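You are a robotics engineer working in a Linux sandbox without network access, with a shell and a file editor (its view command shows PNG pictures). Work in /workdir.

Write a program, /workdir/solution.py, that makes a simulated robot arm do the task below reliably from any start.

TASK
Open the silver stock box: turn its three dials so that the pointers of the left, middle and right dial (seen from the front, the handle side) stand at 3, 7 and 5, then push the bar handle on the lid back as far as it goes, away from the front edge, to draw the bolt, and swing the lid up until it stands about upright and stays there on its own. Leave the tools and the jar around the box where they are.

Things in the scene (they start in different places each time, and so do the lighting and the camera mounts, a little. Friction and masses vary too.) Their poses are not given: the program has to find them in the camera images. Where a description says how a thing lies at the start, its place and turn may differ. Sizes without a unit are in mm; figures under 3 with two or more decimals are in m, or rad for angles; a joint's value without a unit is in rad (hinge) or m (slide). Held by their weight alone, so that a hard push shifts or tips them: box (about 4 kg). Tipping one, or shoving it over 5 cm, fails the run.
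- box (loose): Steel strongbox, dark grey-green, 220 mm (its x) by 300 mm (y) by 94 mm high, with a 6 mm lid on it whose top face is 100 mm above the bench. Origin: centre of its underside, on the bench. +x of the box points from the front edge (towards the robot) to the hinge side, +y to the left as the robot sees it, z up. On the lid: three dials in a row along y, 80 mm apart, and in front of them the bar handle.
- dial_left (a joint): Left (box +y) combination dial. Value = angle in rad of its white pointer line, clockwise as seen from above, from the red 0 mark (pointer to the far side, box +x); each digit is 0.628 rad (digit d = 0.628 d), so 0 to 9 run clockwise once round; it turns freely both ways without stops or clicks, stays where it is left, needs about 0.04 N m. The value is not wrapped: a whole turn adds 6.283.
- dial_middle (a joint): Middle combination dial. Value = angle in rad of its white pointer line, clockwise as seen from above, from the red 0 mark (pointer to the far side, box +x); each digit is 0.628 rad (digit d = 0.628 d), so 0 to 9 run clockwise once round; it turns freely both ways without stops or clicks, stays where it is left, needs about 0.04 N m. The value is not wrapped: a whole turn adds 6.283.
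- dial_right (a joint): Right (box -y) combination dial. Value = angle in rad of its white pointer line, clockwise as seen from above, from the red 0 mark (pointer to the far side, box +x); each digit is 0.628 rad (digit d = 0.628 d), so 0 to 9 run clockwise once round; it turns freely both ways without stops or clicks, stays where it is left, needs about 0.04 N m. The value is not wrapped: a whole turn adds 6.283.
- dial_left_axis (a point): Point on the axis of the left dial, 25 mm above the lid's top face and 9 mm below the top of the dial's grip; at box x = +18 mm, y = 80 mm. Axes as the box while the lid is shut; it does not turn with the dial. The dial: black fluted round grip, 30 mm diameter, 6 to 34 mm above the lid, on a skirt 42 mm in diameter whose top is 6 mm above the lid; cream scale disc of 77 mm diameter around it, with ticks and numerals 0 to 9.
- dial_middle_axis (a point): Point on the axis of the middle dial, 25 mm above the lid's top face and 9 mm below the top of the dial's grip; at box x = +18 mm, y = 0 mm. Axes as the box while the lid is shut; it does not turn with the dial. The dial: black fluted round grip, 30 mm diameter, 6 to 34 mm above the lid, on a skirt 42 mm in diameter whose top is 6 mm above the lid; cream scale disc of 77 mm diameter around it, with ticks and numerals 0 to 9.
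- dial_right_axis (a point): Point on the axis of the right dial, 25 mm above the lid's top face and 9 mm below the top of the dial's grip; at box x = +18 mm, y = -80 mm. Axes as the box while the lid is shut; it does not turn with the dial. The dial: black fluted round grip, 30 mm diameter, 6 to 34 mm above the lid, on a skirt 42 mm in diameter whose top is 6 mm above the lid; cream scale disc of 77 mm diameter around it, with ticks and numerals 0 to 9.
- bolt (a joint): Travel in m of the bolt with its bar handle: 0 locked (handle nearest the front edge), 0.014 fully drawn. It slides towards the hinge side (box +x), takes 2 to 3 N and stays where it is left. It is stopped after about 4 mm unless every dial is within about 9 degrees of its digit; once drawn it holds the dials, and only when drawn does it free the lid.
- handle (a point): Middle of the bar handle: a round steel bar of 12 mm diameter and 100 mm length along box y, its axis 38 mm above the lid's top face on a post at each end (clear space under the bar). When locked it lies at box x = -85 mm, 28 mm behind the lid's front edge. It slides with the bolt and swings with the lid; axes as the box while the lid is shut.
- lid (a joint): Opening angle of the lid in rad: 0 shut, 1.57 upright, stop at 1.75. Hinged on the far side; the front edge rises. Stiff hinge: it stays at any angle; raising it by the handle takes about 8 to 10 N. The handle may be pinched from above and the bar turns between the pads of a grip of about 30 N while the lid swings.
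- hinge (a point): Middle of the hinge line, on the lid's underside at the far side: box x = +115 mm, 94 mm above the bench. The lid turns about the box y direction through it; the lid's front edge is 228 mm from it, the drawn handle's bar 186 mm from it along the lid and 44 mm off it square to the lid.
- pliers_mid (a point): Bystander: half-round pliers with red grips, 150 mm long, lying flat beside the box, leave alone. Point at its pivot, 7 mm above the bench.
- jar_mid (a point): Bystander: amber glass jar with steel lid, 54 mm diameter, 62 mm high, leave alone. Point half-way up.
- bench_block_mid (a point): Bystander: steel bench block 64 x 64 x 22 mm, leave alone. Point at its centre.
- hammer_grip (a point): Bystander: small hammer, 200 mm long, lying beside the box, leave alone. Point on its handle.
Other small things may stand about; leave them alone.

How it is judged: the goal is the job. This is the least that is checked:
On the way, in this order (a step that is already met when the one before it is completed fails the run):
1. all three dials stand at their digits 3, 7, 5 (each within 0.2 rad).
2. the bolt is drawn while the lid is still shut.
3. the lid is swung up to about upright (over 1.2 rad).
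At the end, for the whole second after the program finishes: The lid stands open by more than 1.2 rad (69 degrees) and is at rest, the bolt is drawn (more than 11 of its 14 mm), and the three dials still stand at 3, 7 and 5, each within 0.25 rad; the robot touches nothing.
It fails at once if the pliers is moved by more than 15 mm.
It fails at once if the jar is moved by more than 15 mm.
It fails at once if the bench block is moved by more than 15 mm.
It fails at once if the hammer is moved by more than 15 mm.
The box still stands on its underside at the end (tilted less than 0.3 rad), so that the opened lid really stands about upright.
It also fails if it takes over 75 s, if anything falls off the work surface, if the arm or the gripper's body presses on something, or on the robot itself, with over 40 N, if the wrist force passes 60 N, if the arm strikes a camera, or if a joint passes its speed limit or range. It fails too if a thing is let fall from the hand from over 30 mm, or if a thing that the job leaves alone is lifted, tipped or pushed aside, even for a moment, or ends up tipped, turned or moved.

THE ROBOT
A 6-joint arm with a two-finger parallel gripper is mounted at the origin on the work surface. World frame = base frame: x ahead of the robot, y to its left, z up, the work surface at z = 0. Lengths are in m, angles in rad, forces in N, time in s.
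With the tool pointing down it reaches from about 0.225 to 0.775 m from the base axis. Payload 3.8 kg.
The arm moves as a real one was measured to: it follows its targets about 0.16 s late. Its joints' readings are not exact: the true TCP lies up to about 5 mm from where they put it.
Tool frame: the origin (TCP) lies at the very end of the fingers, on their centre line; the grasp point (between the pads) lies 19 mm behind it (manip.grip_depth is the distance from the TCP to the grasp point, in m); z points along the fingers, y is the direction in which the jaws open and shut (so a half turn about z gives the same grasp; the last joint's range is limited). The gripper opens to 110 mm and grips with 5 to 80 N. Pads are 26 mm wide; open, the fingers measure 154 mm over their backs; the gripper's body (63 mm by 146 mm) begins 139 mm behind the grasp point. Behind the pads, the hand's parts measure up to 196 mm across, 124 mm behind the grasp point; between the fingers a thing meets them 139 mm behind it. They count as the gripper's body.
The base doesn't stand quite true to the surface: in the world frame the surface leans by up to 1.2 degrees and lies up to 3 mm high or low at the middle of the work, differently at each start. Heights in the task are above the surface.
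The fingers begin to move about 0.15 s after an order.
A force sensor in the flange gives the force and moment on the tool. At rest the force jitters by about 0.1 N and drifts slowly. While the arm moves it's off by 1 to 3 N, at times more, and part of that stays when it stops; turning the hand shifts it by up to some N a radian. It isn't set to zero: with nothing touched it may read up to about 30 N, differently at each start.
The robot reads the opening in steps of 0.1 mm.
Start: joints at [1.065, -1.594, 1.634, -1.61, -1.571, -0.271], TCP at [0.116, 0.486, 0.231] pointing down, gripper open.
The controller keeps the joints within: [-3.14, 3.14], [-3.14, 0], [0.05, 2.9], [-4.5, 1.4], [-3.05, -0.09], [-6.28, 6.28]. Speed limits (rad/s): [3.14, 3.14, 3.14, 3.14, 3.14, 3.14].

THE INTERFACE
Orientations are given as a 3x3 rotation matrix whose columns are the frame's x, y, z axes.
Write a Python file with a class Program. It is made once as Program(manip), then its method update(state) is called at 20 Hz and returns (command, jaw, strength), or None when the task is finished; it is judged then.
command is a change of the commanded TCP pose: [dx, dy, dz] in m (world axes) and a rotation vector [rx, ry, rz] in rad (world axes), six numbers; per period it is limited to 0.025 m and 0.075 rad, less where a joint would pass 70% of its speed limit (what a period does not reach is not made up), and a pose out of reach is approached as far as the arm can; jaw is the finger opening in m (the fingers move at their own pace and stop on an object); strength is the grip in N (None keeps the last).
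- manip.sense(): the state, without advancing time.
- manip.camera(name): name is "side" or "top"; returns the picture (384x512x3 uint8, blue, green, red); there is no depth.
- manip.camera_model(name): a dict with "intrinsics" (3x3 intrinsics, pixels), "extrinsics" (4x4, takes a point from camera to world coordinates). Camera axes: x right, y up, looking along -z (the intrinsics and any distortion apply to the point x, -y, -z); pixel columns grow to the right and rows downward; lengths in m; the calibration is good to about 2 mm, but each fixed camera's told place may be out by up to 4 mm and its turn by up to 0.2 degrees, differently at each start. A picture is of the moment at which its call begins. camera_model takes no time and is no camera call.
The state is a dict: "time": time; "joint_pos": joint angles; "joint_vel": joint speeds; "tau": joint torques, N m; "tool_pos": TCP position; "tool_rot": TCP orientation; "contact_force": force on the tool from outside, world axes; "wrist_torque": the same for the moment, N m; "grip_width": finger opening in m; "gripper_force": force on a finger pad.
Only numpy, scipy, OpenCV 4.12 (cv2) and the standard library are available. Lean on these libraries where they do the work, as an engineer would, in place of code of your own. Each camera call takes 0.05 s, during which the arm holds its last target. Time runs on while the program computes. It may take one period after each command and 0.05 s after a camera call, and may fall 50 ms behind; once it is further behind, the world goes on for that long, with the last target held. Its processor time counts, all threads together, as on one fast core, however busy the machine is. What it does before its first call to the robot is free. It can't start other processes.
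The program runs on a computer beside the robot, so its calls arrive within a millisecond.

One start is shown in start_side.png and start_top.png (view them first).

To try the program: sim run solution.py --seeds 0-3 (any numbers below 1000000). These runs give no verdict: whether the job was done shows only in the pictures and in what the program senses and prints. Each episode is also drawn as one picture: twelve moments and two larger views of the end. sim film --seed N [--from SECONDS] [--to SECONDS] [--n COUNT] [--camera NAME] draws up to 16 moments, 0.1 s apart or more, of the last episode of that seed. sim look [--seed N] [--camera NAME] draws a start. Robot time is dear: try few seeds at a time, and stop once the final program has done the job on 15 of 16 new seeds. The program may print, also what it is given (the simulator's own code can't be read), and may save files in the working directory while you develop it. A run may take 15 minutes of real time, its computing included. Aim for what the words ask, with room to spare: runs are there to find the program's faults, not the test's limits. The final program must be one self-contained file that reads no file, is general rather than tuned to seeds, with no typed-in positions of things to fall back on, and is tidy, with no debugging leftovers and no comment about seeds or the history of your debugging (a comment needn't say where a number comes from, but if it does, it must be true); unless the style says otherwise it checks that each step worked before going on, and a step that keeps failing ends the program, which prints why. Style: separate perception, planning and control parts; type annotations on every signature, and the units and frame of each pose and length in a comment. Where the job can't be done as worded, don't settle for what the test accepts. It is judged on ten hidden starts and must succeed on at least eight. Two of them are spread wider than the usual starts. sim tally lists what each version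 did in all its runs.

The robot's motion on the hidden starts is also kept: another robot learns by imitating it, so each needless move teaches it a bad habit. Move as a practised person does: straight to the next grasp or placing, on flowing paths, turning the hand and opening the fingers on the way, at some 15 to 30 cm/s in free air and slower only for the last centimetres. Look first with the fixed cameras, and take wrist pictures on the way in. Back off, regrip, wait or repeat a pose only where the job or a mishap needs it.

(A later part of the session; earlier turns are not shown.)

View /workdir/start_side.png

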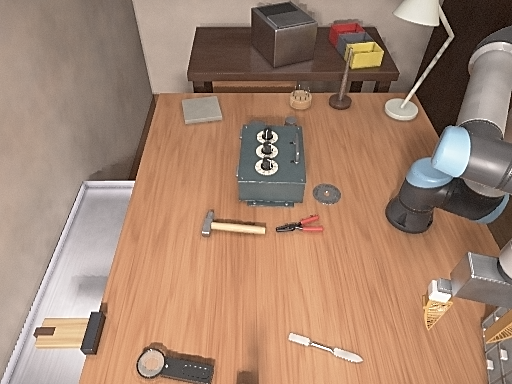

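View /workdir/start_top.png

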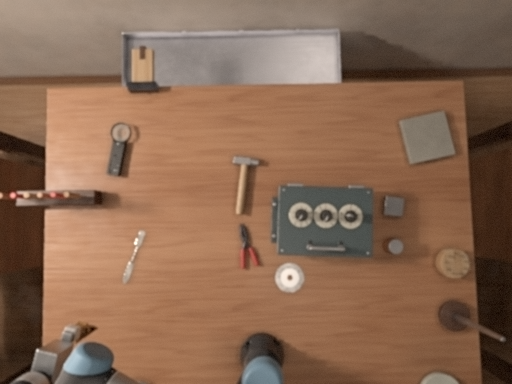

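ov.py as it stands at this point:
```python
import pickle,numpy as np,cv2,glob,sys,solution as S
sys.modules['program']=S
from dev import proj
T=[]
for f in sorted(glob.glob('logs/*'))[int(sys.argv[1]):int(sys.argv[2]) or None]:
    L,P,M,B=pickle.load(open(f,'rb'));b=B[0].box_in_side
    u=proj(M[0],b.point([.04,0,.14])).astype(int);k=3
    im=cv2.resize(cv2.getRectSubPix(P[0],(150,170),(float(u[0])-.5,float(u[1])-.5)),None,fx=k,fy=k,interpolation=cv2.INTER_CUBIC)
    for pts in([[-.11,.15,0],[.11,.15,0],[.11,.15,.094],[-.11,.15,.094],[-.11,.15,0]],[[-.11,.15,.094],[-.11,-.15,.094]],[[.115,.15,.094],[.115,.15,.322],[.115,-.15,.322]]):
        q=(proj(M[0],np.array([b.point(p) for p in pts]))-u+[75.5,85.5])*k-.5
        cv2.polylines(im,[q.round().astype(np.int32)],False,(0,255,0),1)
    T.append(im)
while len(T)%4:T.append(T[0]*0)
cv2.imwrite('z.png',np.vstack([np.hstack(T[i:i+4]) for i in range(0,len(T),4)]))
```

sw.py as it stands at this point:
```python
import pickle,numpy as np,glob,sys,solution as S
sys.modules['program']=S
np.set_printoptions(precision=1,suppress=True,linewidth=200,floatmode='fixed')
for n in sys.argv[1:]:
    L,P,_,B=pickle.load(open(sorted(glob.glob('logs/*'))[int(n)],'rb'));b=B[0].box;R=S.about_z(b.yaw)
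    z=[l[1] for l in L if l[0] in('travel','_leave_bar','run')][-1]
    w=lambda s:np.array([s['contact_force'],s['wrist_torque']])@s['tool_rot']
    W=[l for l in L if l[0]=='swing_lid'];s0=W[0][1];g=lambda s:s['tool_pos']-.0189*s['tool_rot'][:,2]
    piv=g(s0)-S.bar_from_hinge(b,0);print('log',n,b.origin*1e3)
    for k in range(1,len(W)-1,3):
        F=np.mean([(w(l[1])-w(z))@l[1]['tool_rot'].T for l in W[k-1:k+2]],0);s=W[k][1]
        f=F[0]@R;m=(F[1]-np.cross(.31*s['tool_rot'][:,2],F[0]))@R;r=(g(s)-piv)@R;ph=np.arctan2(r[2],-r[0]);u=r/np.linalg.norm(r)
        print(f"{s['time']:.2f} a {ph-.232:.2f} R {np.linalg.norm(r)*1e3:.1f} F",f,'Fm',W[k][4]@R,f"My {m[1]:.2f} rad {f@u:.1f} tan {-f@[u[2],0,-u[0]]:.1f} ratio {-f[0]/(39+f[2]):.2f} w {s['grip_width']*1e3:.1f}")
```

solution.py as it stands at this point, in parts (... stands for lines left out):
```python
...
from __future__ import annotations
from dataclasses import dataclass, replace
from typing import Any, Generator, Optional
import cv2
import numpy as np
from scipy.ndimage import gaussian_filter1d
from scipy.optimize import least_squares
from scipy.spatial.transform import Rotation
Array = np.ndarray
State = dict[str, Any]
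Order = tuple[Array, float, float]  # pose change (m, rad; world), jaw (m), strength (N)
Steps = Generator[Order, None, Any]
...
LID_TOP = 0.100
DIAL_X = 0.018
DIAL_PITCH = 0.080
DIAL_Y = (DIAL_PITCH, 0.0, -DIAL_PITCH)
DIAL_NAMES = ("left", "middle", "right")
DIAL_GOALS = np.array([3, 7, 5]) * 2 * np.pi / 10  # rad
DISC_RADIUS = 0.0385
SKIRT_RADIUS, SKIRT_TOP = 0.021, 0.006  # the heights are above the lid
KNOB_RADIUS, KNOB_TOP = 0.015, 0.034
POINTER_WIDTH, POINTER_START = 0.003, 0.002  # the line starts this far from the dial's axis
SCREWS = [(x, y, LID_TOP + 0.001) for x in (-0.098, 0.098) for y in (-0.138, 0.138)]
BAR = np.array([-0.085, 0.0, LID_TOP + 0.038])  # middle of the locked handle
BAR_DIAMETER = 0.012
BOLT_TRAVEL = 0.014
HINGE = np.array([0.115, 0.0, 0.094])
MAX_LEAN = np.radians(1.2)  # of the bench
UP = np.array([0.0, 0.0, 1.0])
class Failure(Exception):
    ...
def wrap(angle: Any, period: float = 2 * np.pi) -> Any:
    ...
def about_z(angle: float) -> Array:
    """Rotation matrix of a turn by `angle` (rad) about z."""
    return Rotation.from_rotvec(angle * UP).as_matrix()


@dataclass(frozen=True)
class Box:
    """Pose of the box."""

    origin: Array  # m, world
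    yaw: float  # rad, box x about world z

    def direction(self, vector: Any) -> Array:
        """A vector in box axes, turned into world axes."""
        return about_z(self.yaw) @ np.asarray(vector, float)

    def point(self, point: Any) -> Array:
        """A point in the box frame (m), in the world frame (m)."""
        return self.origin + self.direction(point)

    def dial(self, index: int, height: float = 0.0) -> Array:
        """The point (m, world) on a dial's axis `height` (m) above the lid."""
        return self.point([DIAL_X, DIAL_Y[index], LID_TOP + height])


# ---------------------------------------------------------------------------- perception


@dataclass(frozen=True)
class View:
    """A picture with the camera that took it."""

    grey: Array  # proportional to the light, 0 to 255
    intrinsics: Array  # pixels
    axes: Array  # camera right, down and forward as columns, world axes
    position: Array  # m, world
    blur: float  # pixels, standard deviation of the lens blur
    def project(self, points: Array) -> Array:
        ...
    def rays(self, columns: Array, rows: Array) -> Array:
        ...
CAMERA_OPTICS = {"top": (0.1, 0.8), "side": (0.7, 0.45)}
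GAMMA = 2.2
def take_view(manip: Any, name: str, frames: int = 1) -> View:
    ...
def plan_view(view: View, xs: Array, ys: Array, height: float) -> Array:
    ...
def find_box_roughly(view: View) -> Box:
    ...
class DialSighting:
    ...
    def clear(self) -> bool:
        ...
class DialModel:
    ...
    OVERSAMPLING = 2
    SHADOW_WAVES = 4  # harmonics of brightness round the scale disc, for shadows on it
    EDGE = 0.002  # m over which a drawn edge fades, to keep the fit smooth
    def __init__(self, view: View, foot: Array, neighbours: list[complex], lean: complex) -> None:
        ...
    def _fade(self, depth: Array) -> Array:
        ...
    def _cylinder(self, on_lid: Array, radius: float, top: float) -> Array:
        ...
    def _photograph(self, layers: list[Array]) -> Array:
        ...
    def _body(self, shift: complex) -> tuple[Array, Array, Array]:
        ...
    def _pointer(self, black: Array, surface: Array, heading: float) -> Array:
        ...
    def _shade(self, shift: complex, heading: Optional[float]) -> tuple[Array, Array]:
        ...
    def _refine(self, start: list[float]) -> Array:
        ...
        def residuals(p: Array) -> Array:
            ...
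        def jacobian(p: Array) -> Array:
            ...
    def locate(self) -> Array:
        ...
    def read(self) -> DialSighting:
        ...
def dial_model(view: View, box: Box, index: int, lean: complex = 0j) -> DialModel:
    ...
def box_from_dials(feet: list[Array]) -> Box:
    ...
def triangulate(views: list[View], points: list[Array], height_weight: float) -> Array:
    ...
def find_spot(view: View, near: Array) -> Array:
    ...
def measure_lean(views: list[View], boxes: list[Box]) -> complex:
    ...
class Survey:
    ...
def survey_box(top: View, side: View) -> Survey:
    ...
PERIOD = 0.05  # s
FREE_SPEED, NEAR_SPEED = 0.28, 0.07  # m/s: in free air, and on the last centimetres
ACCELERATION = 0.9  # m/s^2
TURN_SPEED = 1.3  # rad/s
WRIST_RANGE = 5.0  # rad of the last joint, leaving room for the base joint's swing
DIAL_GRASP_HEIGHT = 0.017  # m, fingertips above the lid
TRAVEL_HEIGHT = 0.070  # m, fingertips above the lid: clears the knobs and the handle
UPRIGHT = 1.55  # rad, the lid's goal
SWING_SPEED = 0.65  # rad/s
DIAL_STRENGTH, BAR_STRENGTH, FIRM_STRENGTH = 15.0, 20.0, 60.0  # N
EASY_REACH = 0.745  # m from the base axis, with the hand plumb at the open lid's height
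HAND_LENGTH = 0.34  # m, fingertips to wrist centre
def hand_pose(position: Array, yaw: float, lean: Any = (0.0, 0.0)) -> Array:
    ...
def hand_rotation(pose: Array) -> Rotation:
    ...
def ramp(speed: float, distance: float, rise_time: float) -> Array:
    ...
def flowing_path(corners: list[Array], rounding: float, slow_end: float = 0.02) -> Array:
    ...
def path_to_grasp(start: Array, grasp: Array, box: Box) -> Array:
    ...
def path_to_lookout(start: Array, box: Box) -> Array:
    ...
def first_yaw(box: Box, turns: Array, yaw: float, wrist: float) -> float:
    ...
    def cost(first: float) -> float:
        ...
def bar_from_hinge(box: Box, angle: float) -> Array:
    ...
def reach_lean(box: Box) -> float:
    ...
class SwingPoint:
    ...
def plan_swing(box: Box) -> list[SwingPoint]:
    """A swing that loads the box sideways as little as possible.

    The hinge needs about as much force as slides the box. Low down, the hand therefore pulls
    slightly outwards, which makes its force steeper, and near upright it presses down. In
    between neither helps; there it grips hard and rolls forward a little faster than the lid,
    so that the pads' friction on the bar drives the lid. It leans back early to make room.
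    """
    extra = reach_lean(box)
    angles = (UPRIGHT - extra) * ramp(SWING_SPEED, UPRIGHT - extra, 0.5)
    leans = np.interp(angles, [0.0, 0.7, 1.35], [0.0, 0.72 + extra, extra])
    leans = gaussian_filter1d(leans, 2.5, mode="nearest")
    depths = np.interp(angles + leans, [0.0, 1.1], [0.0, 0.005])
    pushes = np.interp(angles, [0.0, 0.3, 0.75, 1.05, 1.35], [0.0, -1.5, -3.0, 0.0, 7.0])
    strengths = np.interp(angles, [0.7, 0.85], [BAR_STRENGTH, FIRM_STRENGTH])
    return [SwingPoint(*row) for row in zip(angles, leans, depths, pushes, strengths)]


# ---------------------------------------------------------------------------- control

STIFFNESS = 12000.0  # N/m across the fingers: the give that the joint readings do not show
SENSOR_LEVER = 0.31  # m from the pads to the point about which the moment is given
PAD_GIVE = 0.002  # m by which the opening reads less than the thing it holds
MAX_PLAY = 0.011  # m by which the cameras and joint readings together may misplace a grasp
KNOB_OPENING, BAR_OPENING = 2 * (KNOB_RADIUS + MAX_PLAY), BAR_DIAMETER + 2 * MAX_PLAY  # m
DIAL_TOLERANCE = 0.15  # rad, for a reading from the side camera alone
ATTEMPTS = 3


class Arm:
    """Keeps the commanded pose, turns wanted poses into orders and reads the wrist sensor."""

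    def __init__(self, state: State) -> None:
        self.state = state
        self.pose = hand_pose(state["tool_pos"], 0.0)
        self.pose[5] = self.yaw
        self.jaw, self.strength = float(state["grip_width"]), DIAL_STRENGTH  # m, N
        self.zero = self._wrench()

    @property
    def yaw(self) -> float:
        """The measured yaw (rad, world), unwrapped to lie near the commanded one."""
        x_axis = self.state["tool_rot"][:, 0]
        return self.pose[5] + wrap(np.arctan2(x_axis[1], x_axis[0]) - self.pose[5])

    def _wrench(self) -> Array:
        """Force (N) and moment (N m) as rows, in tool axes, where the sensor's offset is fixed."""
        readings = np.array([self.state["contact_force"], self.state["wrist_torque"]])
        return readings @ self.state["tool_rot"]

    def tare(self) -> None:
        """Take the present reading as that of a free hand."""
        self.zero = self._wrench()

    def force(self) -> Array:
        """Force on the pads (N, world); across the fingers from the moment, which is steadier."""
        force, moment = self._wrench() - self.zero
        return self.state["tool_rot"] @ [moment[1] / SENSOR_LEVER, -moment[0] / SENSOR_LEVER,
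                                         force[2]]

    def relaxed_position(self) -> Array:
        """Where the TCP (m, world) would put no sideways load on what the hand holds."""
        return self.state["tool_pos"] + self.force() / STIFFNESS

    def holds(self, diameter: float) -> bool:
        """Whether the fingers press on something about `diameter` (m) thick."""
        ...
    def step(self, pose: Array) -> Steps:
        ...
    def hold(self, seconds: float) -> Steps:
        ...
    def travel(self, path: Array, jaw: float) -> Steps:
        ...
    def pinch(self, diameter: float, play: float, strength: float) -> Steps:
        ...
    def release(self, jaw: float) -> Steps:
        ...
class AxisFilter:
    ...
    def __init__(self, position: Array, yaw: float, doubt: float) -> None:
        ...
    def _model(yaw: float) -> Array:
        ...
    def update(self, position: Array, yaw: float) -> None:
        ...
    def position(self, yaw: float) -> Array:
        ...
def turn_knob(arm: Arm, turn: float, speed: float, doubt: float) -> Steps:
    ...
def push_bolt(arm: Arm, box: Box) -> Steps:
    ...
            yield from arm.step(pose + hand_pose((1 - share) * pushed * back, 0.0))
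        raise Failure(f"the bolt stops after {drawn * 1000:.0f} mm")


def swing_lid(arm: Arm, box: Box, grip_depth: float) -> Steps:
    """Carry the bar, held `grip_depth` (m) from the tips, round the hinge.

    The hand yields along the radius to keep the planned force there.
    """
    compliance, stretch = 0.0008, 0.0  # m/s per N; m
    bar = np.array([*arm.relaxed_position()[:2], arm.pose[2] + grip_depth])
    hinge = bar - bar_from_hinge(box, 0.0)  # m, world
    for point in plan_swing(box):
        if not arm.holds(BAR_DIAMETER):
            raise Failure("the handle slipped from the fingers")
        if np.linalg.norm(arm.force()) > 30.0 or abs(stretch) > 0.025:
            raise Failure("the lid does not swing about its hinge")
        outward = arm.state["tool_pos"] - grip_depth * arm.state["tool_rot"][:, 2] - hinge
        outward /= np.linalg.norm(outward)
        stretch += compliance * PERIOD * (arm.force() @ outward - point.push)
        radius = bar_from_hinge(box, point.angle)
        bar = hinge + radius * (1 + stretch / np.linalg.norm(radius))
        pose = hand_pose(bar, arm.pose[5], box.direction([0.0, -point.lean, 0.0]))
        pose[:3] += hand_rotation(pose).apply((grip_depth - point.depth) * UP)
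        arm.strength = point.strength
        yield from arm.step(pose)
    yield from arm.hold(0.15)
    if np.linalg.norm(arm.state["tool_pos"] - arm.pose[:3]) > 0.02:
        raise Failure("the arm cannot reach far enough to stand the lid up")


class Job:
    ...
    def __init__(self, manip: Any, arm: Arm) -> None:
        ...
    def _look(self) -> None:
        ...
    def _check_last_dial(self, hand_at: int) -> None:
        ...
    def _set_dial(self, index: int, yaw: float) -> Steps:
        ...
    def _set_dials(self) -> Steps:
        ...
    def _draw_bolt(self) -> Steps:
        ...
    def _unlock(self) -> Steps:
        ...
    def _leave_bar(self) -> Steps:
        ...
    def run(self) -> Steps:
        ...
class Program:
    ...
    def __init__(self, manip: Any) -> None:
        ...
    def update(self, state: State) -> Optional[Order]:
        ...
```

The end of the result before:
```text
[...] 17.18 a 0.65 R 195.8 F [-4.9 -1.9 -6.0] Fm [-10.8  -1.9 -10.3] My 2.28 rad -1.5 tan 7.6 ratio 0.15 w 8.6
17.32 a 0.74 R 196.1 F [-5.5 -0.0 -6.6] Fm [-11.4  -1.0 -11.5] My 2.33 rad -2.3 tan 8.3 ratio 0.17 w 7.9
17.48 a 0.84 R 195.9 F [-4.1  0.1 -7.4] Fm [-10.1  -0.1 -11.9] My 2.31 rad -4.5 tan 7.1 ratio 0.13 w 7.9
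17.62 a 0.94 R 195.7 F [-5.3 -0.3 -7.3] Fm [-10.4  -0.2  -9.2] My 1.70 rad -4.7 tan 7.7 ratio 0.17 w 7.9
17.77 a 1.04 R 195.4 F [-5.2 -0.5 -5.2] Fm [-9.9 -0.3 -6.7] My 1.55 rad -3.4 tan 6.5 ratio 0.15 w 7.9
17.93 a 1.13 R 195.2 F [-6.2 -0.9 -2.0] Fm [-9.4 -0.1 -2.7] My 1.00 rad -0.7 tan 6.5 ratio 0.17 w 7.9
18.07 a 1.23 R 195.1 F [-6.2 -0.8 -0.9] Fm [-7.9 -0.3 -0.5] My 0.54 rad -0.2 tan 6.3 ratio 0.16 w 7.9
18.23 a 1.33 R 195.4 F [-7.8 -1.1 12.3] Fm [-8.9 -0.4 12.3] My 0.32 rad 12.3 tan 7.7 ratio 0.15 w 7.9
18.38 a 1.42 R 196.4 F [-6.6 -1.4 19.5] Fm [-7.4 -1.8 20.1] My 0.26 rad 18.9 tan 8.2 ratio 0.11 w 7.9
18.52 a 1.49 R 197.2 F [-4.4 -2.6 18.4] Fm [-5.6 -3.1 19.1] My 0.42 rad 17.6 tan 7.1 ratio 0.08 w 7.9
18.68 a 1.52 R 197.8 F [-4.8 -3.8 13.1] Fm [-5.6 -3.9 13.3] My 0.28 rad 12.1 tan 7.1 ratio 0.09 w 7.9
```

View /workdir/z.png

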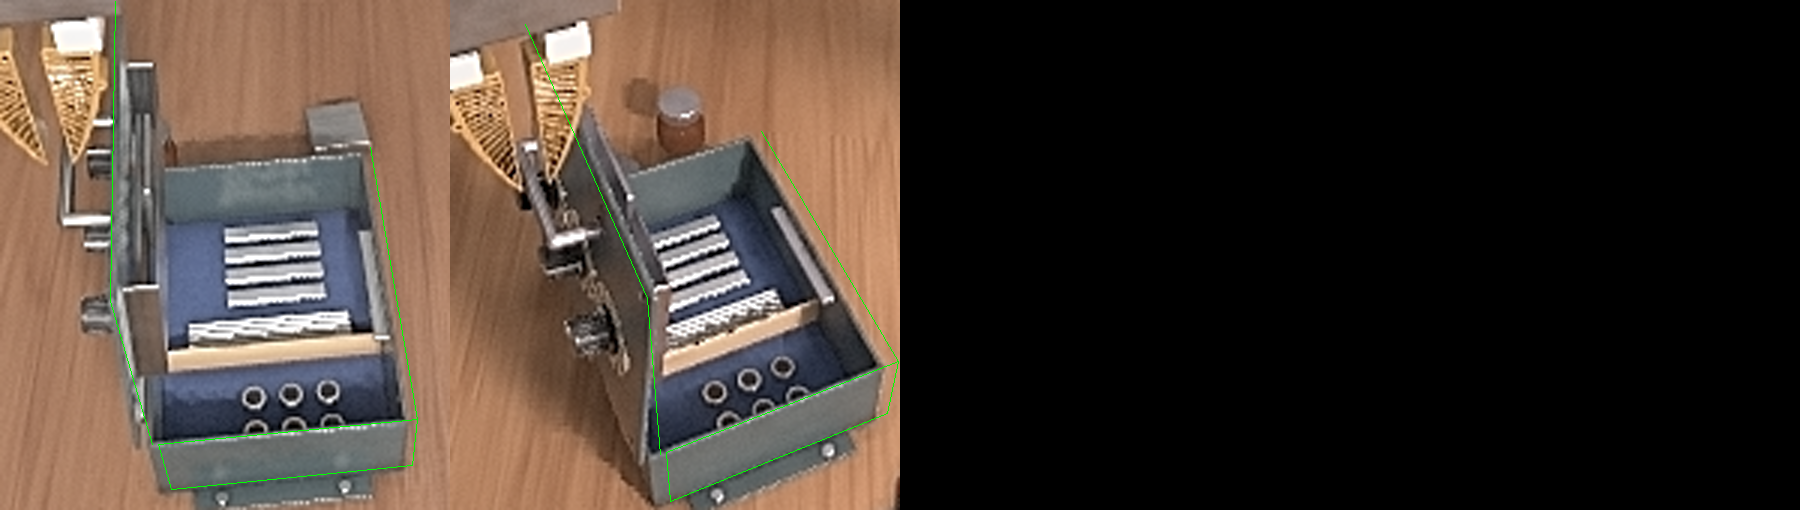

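```bash
cd /workdir; cat > dbg4.py <<'E'

def _run(self):
    a=self.arm;g=a.pose.copy();yield from a.hold(.3);z=a._wrench();print('zero',z.round(2).tolist())
    y=hand_rotation(g).as_matrix()[:,0]
    for h in(.36,.72,0,-.72):
        p0=a.pose.copy();p1=hand_pose(g[:3],g[5],y*h)
        for u in ramp(1.,np.linalg.norm(p1-p0),.3): yield from a.step(p0+u*(p1-p0))
        yield from a.hold(.4);w=[]
        for k in range(4): yield from a.hold(.05);w.append(a._wrench()-z)
        print(h,np.mean(w,0).round(2).tolist())
Job.run=_run
E
cat solution.py dbg4.py > e2.py; sim run e2.py --seeds 1,6,7 | grep -v picture
```

```text
seed 1: ran (7.91 s, 0.46 s of it while the program computed)
  peaks (forces smoothed over 0.04 s; joint_speed as a share of its limit): {'wrist_N': 1.04, 'joint_speed': 0.31}
  printed:
    zero [[11.3, -4.62, 5.61], [0.05, -0.03, -0.13]]
    0.36 [[0.03, 3.7, -1.02], [-0.95, 0.02, 0.07]]
    0.72 [[-0.36, 6.67, -3.36], [-1.77, 0.06, 0.12]]
    0 [[-0.22, 0.32, -0.23], [-0.0, 0.0, 0.01]]
    -0.72 [[-0.21, -6.73, -1.79], [1.77, 0.04, -0.11]]
seed 6: ran (7.87 s, 0.42 s of it while the program computed)
  peaks (forces smoothed over 0.04 s; joint_speed as a share of its limit): {'wrist_N': 1.04, 'joint_speed': 0.31}
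  printed:
    zero [[-14.89, 10.16, -1.91], [-0.36, -0.49, 0.19]]
    0.36 [[0.4, -1.78, -3.09], [-0.95, -0.06, 0.02]]
    0.72 [[0.06, -5.94, -6.2], [-1.71, -0.13, 0.12]]
    0 [[0.55, 0.7, 0.12], [-0.02, 0.02, -0.04]]
    -0.72 [[-0.06, 0.45, 8.63], [1.97, 0.19, -0.02]]
seed 7: ran (7.82 s, 0.38 s of it while the program computed)
  peaks (forces smoothed over 0.04 s; joint_speed as a share of its limit): {'wrist_N': 1.03, 'joint_speed': 0.31}
  printed:
    zero [[10.57, -6.13, -1.34], [0.16, 0.24, 0.03]]
    0.36 [[0.23, 0.68, 1.29], [-0.96, 0.0, -0.02]]
    0.72 [[0.07, 1.45, 2.31], [-1.8, -0.01, -0.02]]
    0 [[-0.37, 0.12, -0.1], [-0.01, 0.01, -0.0]]
    -0.72 [[0.01, 0.28, -2.53], [1.74, 0.03, 0.03]]
3 run
```

```bash
cd /workdir; python3 - <<'E'
s=open('solution.py').read()
def R(a,b):
    global s
    assert a in s,a
    s=s.replace(a,b)
a=s.index("    def _wrench");b=s.index("    def relaxed_position")
s=s[:a]+'''    def tare(self) -> None:
        """Take the present reading as that of a free hand."""
        self.sensor.tare(self.state)

    def force(self) -> Array:
        """Force on the pads (N, world)."""
        return self.sensor.force(self.state)

'''+s[b:]
R("        self.zero = self._wrench()\n","        self.sensor = WristSensor(state)\n")
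R('''class Arm:
    """Keeps the commanded pose, turns wanted poses into orders and reads the wrist sensor."""
''','''class WristSensor:
    """Frees the flange sensor's readings of their offsets.

    One offset turns with the hand. Another is fixed in the world; tares at different yaws
    tell the two apart.
    """

    def __init__(self, state: State) -> None:
        self.tares: list[State] = []
        self.tare(state)

    def tare(self, state: State) -> None:
        """Take `state` as that of a free hand."""
        self.tares.append(state)
        model = np.vstack([np.hstack([np.eye(3)[:, :2], s["tool_rot"]]) for s in self.tares])
        readings = np.concatenate([s["contact_force"] for s in self.tares])
        offsets = np.linalg.lstsq(model, readings, rcond=0.02)[0]
        self.world_offset = np.append(offsets[:2], 0.0)  # N
        self.zero = self._wrench(state)

    def _wrench(self, state: State) -> Array:
        """Force (N) and moment (N m) as rows, in tool axes."""
        weight = HAND_MOMENT * np.cross(state["tool_rot"][:, 2], -UP)
        readings = [state["contact_force"] - self.world_offset, state["wrist_torque"] - weight]
        return np.array(readings) @ state["tool_rot"]

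    def force(self, state: State) -> Array:
        """Force on the pads (N, world); across the fingers from the moment, which is steadier."""
        force, moment = self._wrench(state) - self.zero
        return state["tool_rot"] @ [moment[1] / SENSOR_LEVER, -moment[0] / SENSOR_LEVER, force[2]]


class Arm:
    """Keeps the commanded pose and turns wanted poses into orders."""
''')
R("PAD_GIVE =","HAND_MOMENT = 2.68  # N m that the hand's weight would add to it with the hand level\nPAD_GIVE =")
R("    The hand yields along the radius to keep the planned force there.","    The hand yields along the radius to keep the planned force there, and along the bar.")
R('''        radius = bar_from_hinge(box, point.angle)
''','''        hinge += compliance * PERIOD * (arm.force() @ along_bar) * along_bar
        radius = bar_from_hinge(box, point.angle)
''')
R('''# m, world
    for point in plan''','''# m, world
    along_bar = box.direction([0.0, 1.0, 0.0])
    for point in plan''')
open('solution.py','w').write(s)
s=open('sw.py').read()
R("w=lambda s:np.array([s['contact_force'],s['wrist_torque']])@s['tool_rot']","ws=S.WristSensor(L[0][1]);[ws.tare(L[k+2][1]) for k in range(1,len(L)) if L[k][0]=='pinch' and L[k-1][0]!='pinch'];w=ws._wrench;print(ws.world_offset)")
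R("print(f\"{s['time']:.2f} a","print(f\"{s['time']:.2f} h {np.arccos(-s['tool_rot'][2,2]):.2f} a")
open('sw.py','w').write(s)
E
rm logs/*; cat solution.py dbg.py > e.py; sim run e.py --seeds 6,7 |grep -v picture; python3 ov.py 0 0; python3 sw.py 0 1
```

View /workdir/z.png

```text
seed 6: ran (21.07 s, 0.38 s of it while the program computed)
  peaks (forces smoothed over 0.04 s; joint_speed as a share of its limit): {'wrist_N': 23.08, 'joint_speed': 0.44}
  printed:
    Dials set, bolt drawn, lid up.
    /workdir/logs/1799215601611957891.pkl box [ 0.576  0.154 -0.   ] 0.45 [2.57 2.75 4.84] end 0.01
    checks [(0.012, 0.25, 1.45), (-0.016, 0.31, 1.21)]
    trave@0.0:1.0 pinch@3.0:2.8 turn_@4.1:1.6 relea@5.2:0.7 trave@5.4:1.7 pinch@6.5:0.9 turn_@7.2:1.3 relea@8.8:1.0 trave@9.0:2.7 pinch@10.1:1.9 turn_@10.8:1.5 relea@12.5:1.4 trave@12.7:2.4 pinch@14.0:2.0 push_@14.7:4.4 swing@15.8:8.8 relea@18.8:6.3 trave@19.0:0.2 _leav@19.5:0.1 run@19.7:0.1 minelbow 0.41
seed 7: ran (19.9 s, 0.35 s of it while the program computed)
  peaks (forces smoothed over 0.04 s; joint_speed as a share of its limit): {'wrist_N': 16.62, 'joint_speed': 0.44}
  printed:
    Dials set, bolt drawn, lid up.
    /workdir/logs/1799215595589523468.pkl box [0.552 0.188 0.   ] 0.1 [2.75 3.35 3.81] end 0.0
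    checks [(-0.007, 0.21, 1.0), (-0.115, 0.24, 1.05)]
    trave@0.0:1.2 pinch@2.9:4.5 turn_@4.0:2.5 relea@5.3:0.4 trave@5.5:1.5 pinch@6.6:0.9 turn_@7.2:0.6 relea@8.4:0.5 trave@8.7:1.8 pinch@9.8:1.1 turn_@10.4:0.4 relea@11.3:0.3 trave@11.6:1.5 pinch@12.8:1.5 push_@13.5:2.3 swing@14.6:10.9 relea@17.6:6.3 trave@17.8:0.1 _leav@18.3:0.1 run@18.5:0.0 minelbow 0.47
2 run
[  0.1 -13.9   0.0]
log 0 [551.8 187.9   0.4]
14.65 h 0.00 a 0.00 R 191.1 F [-6.1 -0.8  5.2] Fm [-7.2 -0.6  6.0] My -0.14 rad 7.2 tan -3.7 ratio 0.14 w 9.2
14.80 h 0.01 a 0.00 R 191.6 F [ 1.3 -0.1 -6.5] Fm [ 2.3  0.3 -8.6] My -0.09 rad -2.8 tan 6.0 ratio -0.04 w 9.2
14.95 h 0.04 a 0.02 R 192.3 F [ 1.5 -0.1 -9.8] Fm [  1.9   0.0 -10.3] My -0.03 rad -3.9 tan 9.1 ratio -0.05 w 9.2
15.10 h 0.10 a 0.09 R 192.2 F [-1.8 -1.1 -8.8] Fm [-2.9 -1.3 -8.7] My 0.15 rad -1.0 tan 9.0 ratio 0.06 w 9.2
15.25 h 0.18 a 0.18 R 192.3 F [-2.7 -2.9 -8.7] Fm [ -3.3  -2.5 -10.0] My 0.26 rad -1.0 tan 9.1 ratio 0.09 w 9.2
15.40 h 0.28 a 0.27 R 192.9 F [-4.7 -2.2 -8.5] Fm [-4.3 -2.8 -8.8] My -0.10 rad -0.0 tan 9.8 ratio 0.15 w 9.2
15.55 h 0.38 a 0.37 R 193.7 F [-7.0 -2.0 -7.7] Fm [-6.0 -2.1 -7.7] My -0.30 rad 1.4 tan 10.3 ratio 0.22 w 9.2
15.70 h 0.48 a 0.47 R 194.7 F [-8.2 -2.4 -6.4] Fm [-7.1 -1.5 -7.5] My -0.08 rad 2.2 tan 10.2 ratio 0.25 w 9.2
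15.85 h 0.57 a 0.56 R 195.7 F [-9.0 -0.8 -5.3] Fm [-9.1 -1.2 -4.6] My -0.12 rad 2.6 tan 10.1 ratio 0.27 w 9.2
16.00 h 0.63 a 0.65 R 196.3 F [-10.8  -0.9  -5.7] Fm [-10.1  -1.0  -4.8] My -0.40 rad 2.4 tan 12.0 ratio 0.32 w 8.6
16.15 h 0.61 a 0.75 R 196.7 F [-9.5 -0.6 -6.9] Fm [-9.5 -0.9 -6.8] My -0.08 rad -0.4 tan 11.7 ratio 0.30 w 7.9
16.30 h 0.54 a 0.85 R 196.9 F [-9.2 -0.9 -7.1] Fm [-9.0 -0.6 -6.5] My -0.19 rad -1.9 tan 11.4 ratio 0.29 w 7.9
16.45 h 0.44 a 0.95 R 197.0 F [-8.6 -0.8 -3.9] Fm [-9.1 -0.4 -4.8] My 0.24 rad -0.3 tan 9.5 ratio 0.25 w 7.9
16.60 h 0.33 a 1.05 R 197.3 F [-8.7  0.0 -0.8] Fm [-9.7 -0.3 -1.6] My 0.37 rad 1.7 tan 8.5 ratio 0.23 w 7.9
16.75 h 0.23 a 1.14 R 198.0 F [-9.1 -0.6  4.5] Fm [-10.2  -0.5   3.0] My 0.45 rad 6.2 tan 8.1 ratio 0.21 w 7.9
16.90 h 0.13 a 1.24 R 198.9 F [-9.7 -1.0 11.3] Fm [-10.6  -0.6  10.8] My 0.28 rad 12.2 tan 8.6 ratio 0.19 w 7.9
17.05 h 0.05 a 1.34 R 199.8 F [-7.8 -0.2 14.6] Fm [-9.2 -0.3 14.1] My 0.42 rad 14.6 tan 7.9 ratio 0.15 w 7.9
17.20 h 0.02 a 1.43 R 200.3 F [-5.9 -0.4 15.7] Fm [-7.3  0.0 15.7] My 0.48 rad 15.1 tan 7.3 ratio 0.11 w 7.9
17.35 h 0.00 a 1.50 R 200.7 F [-4.5  0.1 13.1] Fm [-5.8  0.2 12.0] My 0.44 rad 12.2 tan 6.6 ratio 0.09 w 7.9
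17.50 h 0.00 a 1.53 R 201.1 F [-4.5 -0.2  9.2] Fm [-5.9  0.0  8.5] My 0.43 rad 8.2 tan 6.2 ratio 0.09 w 7.9
[-8.9 11.0  0.0]
log 1 [576.2 153.9  -0.1]
15.82 h 0.00 a 0.00 R 191.1 F [-6.9  0.6  3.5] Fm [-8.6  0.5  4.7] My -0.02 rad 7.5 tan -1.8 ratio 0.16 w 9.2
15.97 h 0.01 a 0.00 R 191.8 F [ 1.2 -1.5 -8.1] Fm [ 2.1 -2.0 -9.7] My -0.14 rad -3.0 tan 7.7 ratio -0.04 w 9.2
16.12 h 0.04 a 0.02 R 192.4 F [ 1.0 -1.5 -9.9] Fm [ 1.7 -1.8 -9.4] My -0.18 rad -3.4 tan 9.3 ratio -0.03 w 9.2
16.27 h 0.10 a 0.09 R 192.3 F [ -0.2  -1.6 -10.8] Fm [  0.4  -1.1 -11.3] My -0.14 rad -3.2 tan 10.4 ratio 0.01 w 9.2
16.43 h 0.19 a 0.18 R 192.3 F [ -0.8  -0.6 -10.1] Fm [ -1.6  -0.5 -10.6] My 0.31 rad -3.3 tan 9.6 ratio 0.03 w 9.2
16.57 h 0.28 a 0.27 R 192.7 F [-2.4 -0.8 -8.8] Fm [-3.4 -0.3 -9.9] My 0.39 rad -2.2 tan 8.9 ratio 0.08 w 9.2
16.73 h 0.38 a 0.37 R 193.4 F [-3.4 -0.6 -8.2] Fm [-4.6 -0.2 -8.6] My 0.42 rad -1.8 tan 8.7 ratio 0.11 w 9.2
16.88 h 0.48 a 0.46 R 194.3 F [-3.0  0.7 -6.3] Fm [-5.2  0.1 -7.9] My 0.83 rad -1.7 tan 6.8 ratio 0.09 w 9.2
17.02 h 0.58 a 0.56 R 194.9 F [-5.2 -0.4 -6.2] Fm [-5.8 -0.1 -7.2] My 0.36 rad -0.7 tan 8.1 ratio 0.16 w 9.2
17.18 h 0.64 a 0.65 R 195.3 F [-5.4 -0.3 -6.7] Fm [-6.8 -0.4 -7.7] My 0.54 rad -1.6 tan 8.4 ratio 0.17 w 8.6
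17.32 h 0.62 a 0.74 R 195.4 F [-4.9  1.2 -8.3] Fm [-6.1  0.2 -9.9] My 0.61 rad -4.1 tan 8.7 ratio 0.16 w 7.9
17.48 h 0.55 a 0.84 R 195.1 F [-4.0  0.6 -8.7] Fm [ -5.3   0.3 -10.9] My 0.78 rad -5.8 tan 7.7 ratio 0.13 w 7.9
17.62 h 0.45 a 0.94 R 194.8 F [-5.0 -0.2 -8.3] Fm [-6.4 -0.1 -8.5] My 0.45 rad -5.7 tan 7.9 ratio 0.16 w 7.9
17.77 h 0.35 a 1.04 R 194.4 F [-5.1 -0.4 -5.6] Fm [-6.8 -0.2 -6.1] My 0.60 rad -3.8 tan 6.5 ratio 0.15 w 7.9
17.93 h 0.24 a 1.13 R 194.2 F [-6.1 -0.8 -2.2] Fm [-7.1 -0.1 -2.2] My 0.34 rad -0.9 tan 6.4 ratio 0.17 w 7.9
18.07 h 0.14 a 1.23 R 194.0 F [-7.0 -0.6  3.6] Fm [-7.5  0.0  4.5] My 0.20 rad 4.3 tan 6.5 ratio 0.16 w 7.9
18.23 h 0.07 a 1.33 R 195.1 F [-8.3 -1.1 17.1] Fm [-8.8 -0.4 17.0] My 0.16 rad 17.2 tan 8.2 ratio 0.15 w 7.9
18.38 h 0.03 a 1.42 R 196.3 F [-6.7 -1.4 21.4] Fm [-7.2 -1.8 21.7] My 0.20 rad 20.8 tan 8.4 ratio 0.11 w 7.9
18.52 h 0.02 a 1.49 R 197.3 F [-4.4 -2.1 19.1] Fm [-5.4 -2.5 19.4] My 0.40 rad 18.2 tan 7.2 ratio 0.08 w 7.9
18.68 h 0.01 a 1.52 R 198.0 F [-4.8 -2.2 13.3] Fm [-5.5 -2.2 13.4] My 0.26 rad 12.3 tan 7.1 ratio 0.09 w 7.9
```

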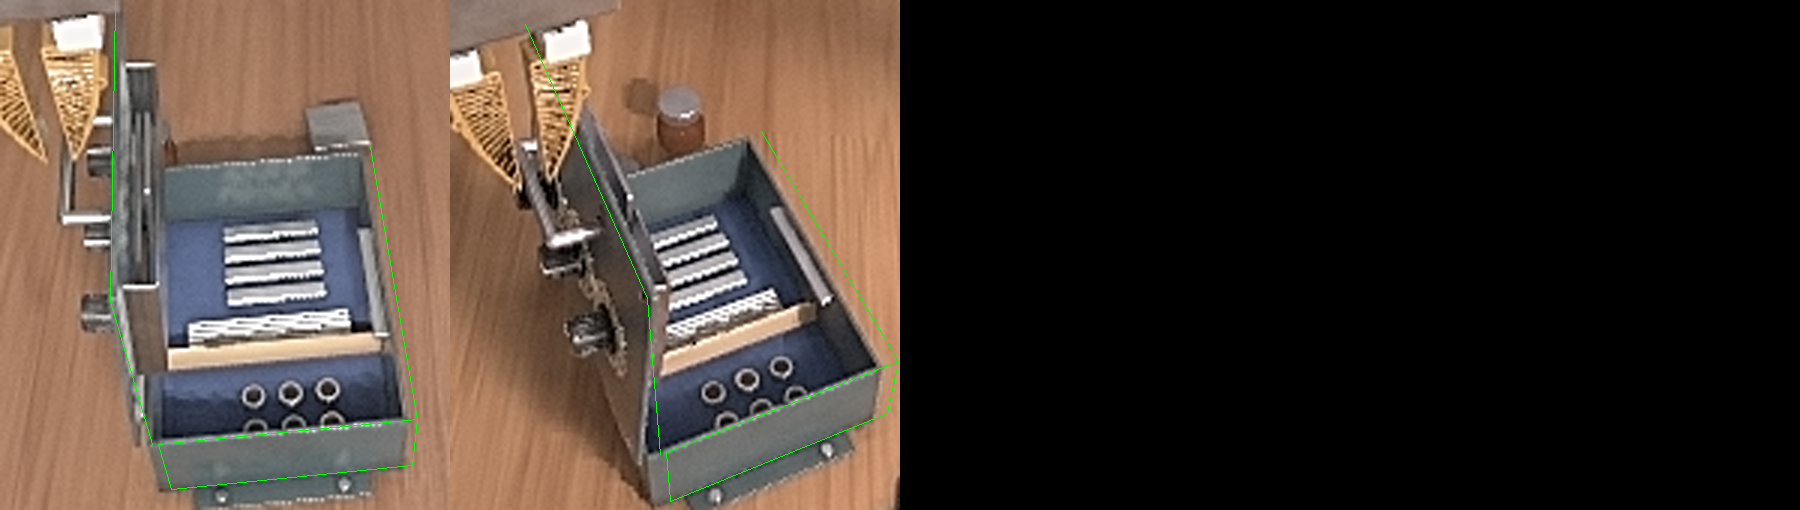

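```bash
cd /workdir; python3 - <<'E'
s=open('solution.py').read()
def R(a,b):
    global s
    assert a in s,a
    s=s.replace(a,b)
R("[0.0, 0.7, 1.35], [0.0, 0.72 + extra, extra])","[0.0, 0.65, 1.25], [0.0, 0.85 + extra, extra])")
R("depths = np.interp(angles + leans, [0.0, 1.1], [0.0, 0.005])","depths = np.interp(angles, [0.0, 0.6], [0.0, 0.007])")
R("strengths = np.interp(angles, [0.7, 0.85], [BAR_STRENGTH, FIRM_STRENGTH])","strengths = np.where(np.gradient(angles + leans) < 0.0, FIRM_STRENGTH, BAR_STRENGTH)")
R("[0.0, 0.3, 0.75, 1.05, 1.35], [0.0, -1.5, -3.0, 0.0, 7.0]","[0.0, 0.3, 0.75, 1.05, 1.35], [0.0, -2.0, -3.0, 0.0, 6.0]")
open('solution.py','w').write(s)
E
cat > dbg5.py <<'E'

_Q=Program
class Program(_Q):
    n=0;tr=[];ref=None
    def shift(s):
        v=take_view(s.manip,'side');b=_B[0].box_in_side
        x,z=np.meshgrid(np.arange(-.17,.17,.001),np.arange(0.0,.07,.002))
        P=b.origin+np.stack([x,x*0+.15,z],-1)@about_z(b.yaw).T
        im=cv2.remap(v.grey**.45,v.project(P).astype(np.float32),None,cv2.INTER_CUBIC)
        P=b.origin+np.stack([x,.15+z*.4,z*0+.004],-1)@about_z(b.yaw).T
        im=np.vstack([im[:8],cv2.remap(v.grey**.45,v.project(P).astype(np.float32),None,cv2.INTER_CUBIC)]);im=np.diff(im,axis=1)
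        if s.ref is None: s.ref=im[:,90:-90]
        return int(cv2.matchTemplate(im,s.ref,cv2.TM_CCOEFF_NORMED).argmax())-90
    def update(s,st):
        o=super().update(st)
        if len(s.log)==1: s.shift()
        if s.log[-1][0]=='swing_lid':
            if s.n%EVERY==0: s.tr.append((round(st['time'],2),s.shift()))
            s.n+=1
        if o is None: print('slide',s.tr,s.shift())
        return o
EVERY=6
E
rm logs/*; cat solution.py dbg.py dbg5.py > e.py; sim run e.py --seeds 6,7 |grep -v picture; python3 sw.py 0 1
```

```text
seed 6: ran (21.58 s, 0.28 s of it while the program computed)
  peaks (forces smoothed over 0.04 s; joint_speed as a share of its limit): {'wrist_N': 10.56, 'joint_speed': 0.49}
  printed:
    Dials set, bolt drawn, lid up.
    /workdir/logs/1799215677036102542.pkl box [ 0.576  0.154 -0.   ] 0.45 [2.57 2.75 4.84] end 0.01
    checks [(0.012, 0.25, 1.43), (-0.016, 0.31, 1.2)]
    trave@0.0:1.0 pinch@2.9:2.8 turn_@4.0:1.6 relea@5.1:0.6 trave@5.3:1.6 pinch@6.4:0.9 turn_@7.1:1.3 relea@8.8:1.0 trave@9.0:2.7 pinch@10.1:2.0 turn_@10.8:1.5 relea@12.5:1.5 trave@12.7:2.4 pinch@14.0:2.0 push_@14.6:4.4 swing@15.7:7.9 relea@19.2:4.3 trave@19.4:0.1 _leav@19.9:0.1 run@20.1:0.1 minelbow 0.42
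    slide [(15.73, 0), (16.08, 0), (16.43, 0), (16.78, 0), (17.13, 0), (17.48, 1), (17.83, 4), (18.18, 5), (18.53, 5), (18.88, 5)] 5
seed 7: ran (20.58 s, 0.43 s of it while the program computed)
  peaks (forces smoothed over 0.04 s; joint_speed as a share of its limit): {'wrist_N': 10.85, 'joint_speed': 0.48}
  printed:
    Dials set, bolt drawn, lid up.
    /workdir/logs/1799215671889194836.pkl box [0.552 0.188 0.   ] 0.1 [2.75 3.35 3.81] end 0.0
    checks [(-0.01, 0.21, 1.0), (-0.115, 0.24, 1.05)]
    trave@0.0:1.2 pinch@3.0:4.5 turn_@4.1:2.5 relea@5.4:0.4 trave@5.6:1.5 pinch@6.7:0.9 turn_@7.4:0.6 relea@8.6:0.5 trave@8.8:1.7 pinch@9.9:1.0 turn_@10.6:0.4 relea@11.5:0.3 trave@11.7:1.5 pinch@13.0:1.5 push_@13.6:2.4 swing@14.7:10.3 relea@18.2:4.0 trave@18.4:0.1 _leav@18.9:0.0 run@19.1:0.0 minelbow 0.48
    slide [(14.73, 0), (15.08, 0), (15.43, 0), (15.78, 0), (16.13, 0), (16.48, 1), (16.83, 2), (17.18, 2), (17.53, 2), (17.88, 2)] 2
2 run
[  0.8 -13.4   0.0]
log 0 [551.8 187.9   0.4]
14.83 h 0.00 a 0.00 R 191.0 F [-7.6 -0.5  6.2] Fm [-8.8 -0.7  6.4] My -0.32 rad 8.8 tan -4.3 ratio 0.17 w 9.2
14.98 h 0.01 a 0.00 R 191.6 F [ 0.3  0.4 -5.7] Fm [ 2.3  0.3 -8.9] My -0.33 rad -1.6 tan 5.5 ratio -0.01 w 9.2
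15.18 h 0.06 a 0.03 R 192.4 F [ 1.1  0.2 -9.4] Fm [  1.7  -0.3 -10.7] My -0.14 rad -3.6 tan 8.8 ratio -0.04 w 9.2
15.33 h 0.13 a 0.09 R 192.4 F [-2.6 -1.0 -8.4] Fm [-2.8 -1.1 -9.7] My -0.06 rad -0.2 tan 8.8 ratio 0.09 w 9.2
15.53 h 0.27 a 0.20 R 192.9 F [-3.3 -1.7 -9.6] Fm [  0.2  -2.9 -10.2] My -0.58 rad -1.1 tan 10.1 ratio 0.11 w 9.2
15.68 h 0.36 a 0.28 R 193.5 F [-5.5 -2.5 -9.0] Fm [-4.0 -2.5 -9.6] My -0.38 rad 0.4 tan 10.6 ratio 0.18 w 9.2
15.88 h 0.52 a 0.40 R 194.7 F [-5.2 -1.5 -8.7] Fm [-2.1 -2.0 -9.6] My -0.42 rad -0.9 tan 10.1 ratio 0.17 w 9.2
16.03 h 0.61 a 0.47 R 195.6 F [-8.7 -1.1 -6.6] Fm [-6.7 -1.7 -6.4] My -0.51 rad 2.4 tan 10.7 ratio 0.27 w 9.2
16.23 h 0.73 a 0.58 R 197.2 F [-9.3 -1.3 -7.3] Fm [-6.2 -1.8 -6.8] My -0.61 rad 1.1 tan 11.7 ratio 0.29 w 9.2
16.38 h 0.74 a 0.65 R 197.7 F [-11.2  -1.3  -6.5] Fm [-10.0  -1.8  -5.4] My -0.53 rad 2.1 tan 12.8 ratio 0.34 w 8.0
16.58 h 0.64 a 0.77 R 197.6 F [-8.7  0.1 -6.6] Fm [-5.8  0.2 -8.5] My -0.07 rad -0.9 tan 10.9 ratio 0.27 w 7.9
16.73 h 0.55 a 0.85 R 197.9 F [-10.9  -0.5  -2.3] Fm [-10.1  -1.4  -2.9] My -0.11 rad 3.1 tan 10.7 ratio 0.30 w 8.0
16.93 h 0.38 a 0.98 R 198.9 F [-10.0  -0.0  -0.5] Fm [-7.1 -0.1 -1.8] My -0.35 rad 3.1 tan 9.6 ratio 0.26 w 7.9
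17.08 h 0.28 a 1.05 R 199.4 F [-8.9 -0.0 -0.7] Fm [-7.2 -1.2 -2.2] My -0.36 rad 1.9 tan 8.8 ratio 0.23 w 7.9
17.28 h 0.12 a 1.18 R 200.0 F [-7.3 -0.3  4.4] Fm [-6.0  0.2  4.7] My -0.16 rad 5.5 tan 6.5 ratio 0.17 w 9.2
17.43 h 0.05 a 1.25 R 200.3 F [-8.0 -0.6  6.1] Fm [-6.7 -0.5  5.3] My -0.36 rad 6.8 tan 7.4 ratio 0.18 w 9.2
17.63 h 0.01 a 1.36 R 200.4 F [-6.5  0.4  9.3] Fm [-5.4  0.2  9.4] My -0.13 rad 9.1 tan 6.8 ratio 0.14 w 9.2
17.78 h 0.00 a 1.43 R 200.6 F [-5.6  0.5  9.2] Fm [-5.5 -0.2  7.9] My -0.04 rad 8.7 tan 6.5 ratio 0.12 w 9.2
17.98 h 0.00 a 1.51 R 200.5 F [-4.3  0.4  9.3] Fm [-3.8  0.3  8.5] My -0.06 rad 8.4 tan 5.8 ratio 0.09 w 9.2
18.13 h 0.00 a 1.53 R 200.7 F [-4.5  0.5  8.3] Fm [-3.8  0.1  6.9] My -0.21 rad 7.2 tan 6.0 ratio 0.09 w 9.2
[-9.2 11.0  0.0]
log 1 [576.2 153.9  -0.1]
15.83 h 0.00 a 0.00 R 190.9 F [-6.1  0.1  3.1] Fm [-7.5  0.4  4.5] My -0.03 rad 6.7 tan -1.6 ratio 0.14 w 9.2
15.98 h 0.01 a 0.00 R 191.7 F [ 1.7 -1.8 -8.1] Fm [ 2.1 -1.9 -9.3] My -0.13 rad -3.5 tan 7.5 ratio -0.05 w 9.2
16.18 h 0.07 a 0.03 R 192.4 F [ 1.5 -2.2 -9.7] Fm [ 1.5 -1.5 -9.2] My -0.03 rad -4.0 tan 9.0 ratio -0.05 w 9.2
16.33 h 0.13 a 0.09 R 192.3 F [  0.2  -1.9 -11.0] Fm [  0.4  -1.1 -11.2] My -0.05 rad -3.6 tan 10.4 ratio -0.01 w 9.2
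16.53 h 0.27 a 0.20 R 192.7 F [  0.7  -0.8 -10.1] Fm [-0.3 -0.5 -8.4] My 0.24 rad -4.9 tan 8.8 ratio -0.02 w 9.2
16.68 h 0.37 a 0.28 R 193.2 F [-1.8 -1.3 -9.1] Fm [-3.1 -0.0 -8.8] My 0.38 rad -2.9 tan 8.8 ratio 0.06 w 9.2
16.88 h 0.52 a 0.39 R 194.4 F [-1.0 -0.2 -8.7] Fm [-1.4 -0.3 -9.8] My 0.55 rad -4.3 tan 7.6 ratio 0.03 w 9.2
17.03 h 0.62 a 0.47 R 195.2 F [-3.4 -0.3 -7.4] Fm [-4.8  0.5 -7.9] My 0.44 rad -2.2 tan 7.8 ratio 0.11 w 9.2
17.23 h 0.74 a 0.58 R 196.5 F [-3.3 -0.1 -7.3] Fm [-3.7 -0.4 -8.5] My 0.52 rad -3.1 tan 7.4 ratio 0.10 w 9.2
17.38 h 0.75 a 0.65 R 196.8 F [-4.7  0.3 -7.6] Fm [-7.0 -0.2 -7.9] My 0.55 rad -2.9 tan 8.4 ratio 0.15 w 7.9
17.58 h 0.66 a 0.77 R 196.5 F [-3.7 -0.4 -7.4] Fm [ -4.1  -0.1 -10.0] My 0.85 rad -4.2 tan 7.1 ratio 0.12 w 7.9
17.73 h 0.56 a 0.84 R 196.3 F [-4.8 -0.3 -7.4] Fm [-6.4  0.2 -7.8] My 0.47 rad -4.2 tan 7.8 ratio 0.15 w 7.9
17.93 h 0.40 a 0.97 R 196.4 F [-4.9 -1.6 -4.5] Fm [-4.9 -1.2 -5.2] My 0.40 rad -2.5 tan 6.2 ratio 0.14 w 7.9
18.08 h 0.29 a 1.04 R 196.6 F [-5.9 -2.4 -2.6] Fm [-6.3 -1.7 -2.3] My 0.14 rad -0.7 tan 6.4 ratio 0.16 w 7.9
18.28 h 0.14 a 1.17 R 196.6 F [-5.4 -2.5 -1.4] Fm [-5.0 -1.4 -1.0] My 0.06 rad -0.5 tan 5.6 ratio 0.14 w 9.2
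18.43 h 0.07 a 1.24 R 196.4 F [-6.4 -2.6 -0.1] Fm [-5.9 -2.2 -0.8] My -0.05 rad 0.5 tan 6.4 ratio 0.16 w 9.2
18.63 h 0.02 a 1.35 R 196.3 F [-6.1 -1.8  7.7] Fm [-5.7 -1.5  9.3] My 0.04 rad 7.6 tan 6.3 ratio 0.13 w 9.2
18.78 h 0.01 a 1.42 R 196.4 F [-5.6 -1.7  8.9] Fm [-5.8 -1.5 10.1] My 0.07 rad 8.4 tan 6.3 ratio 0.12 w 9.2
18.98 h 0.01 a 1.50 R 196.4 F [-4.4 -1.0  8.0] Fm [-4.1 -1.0  8.6] My -0.00 rad 7.2 tan 5.6 ratio 0.09 w 9.2
19.13 h 0.01 a 1.52 R 196.6 F [-4.0 -0.7  7.4] Fm [-4.0 -0.8  7.5] My 0.03 rad 6.5 tan 5.3 ratio 0.09 w 9.2
```

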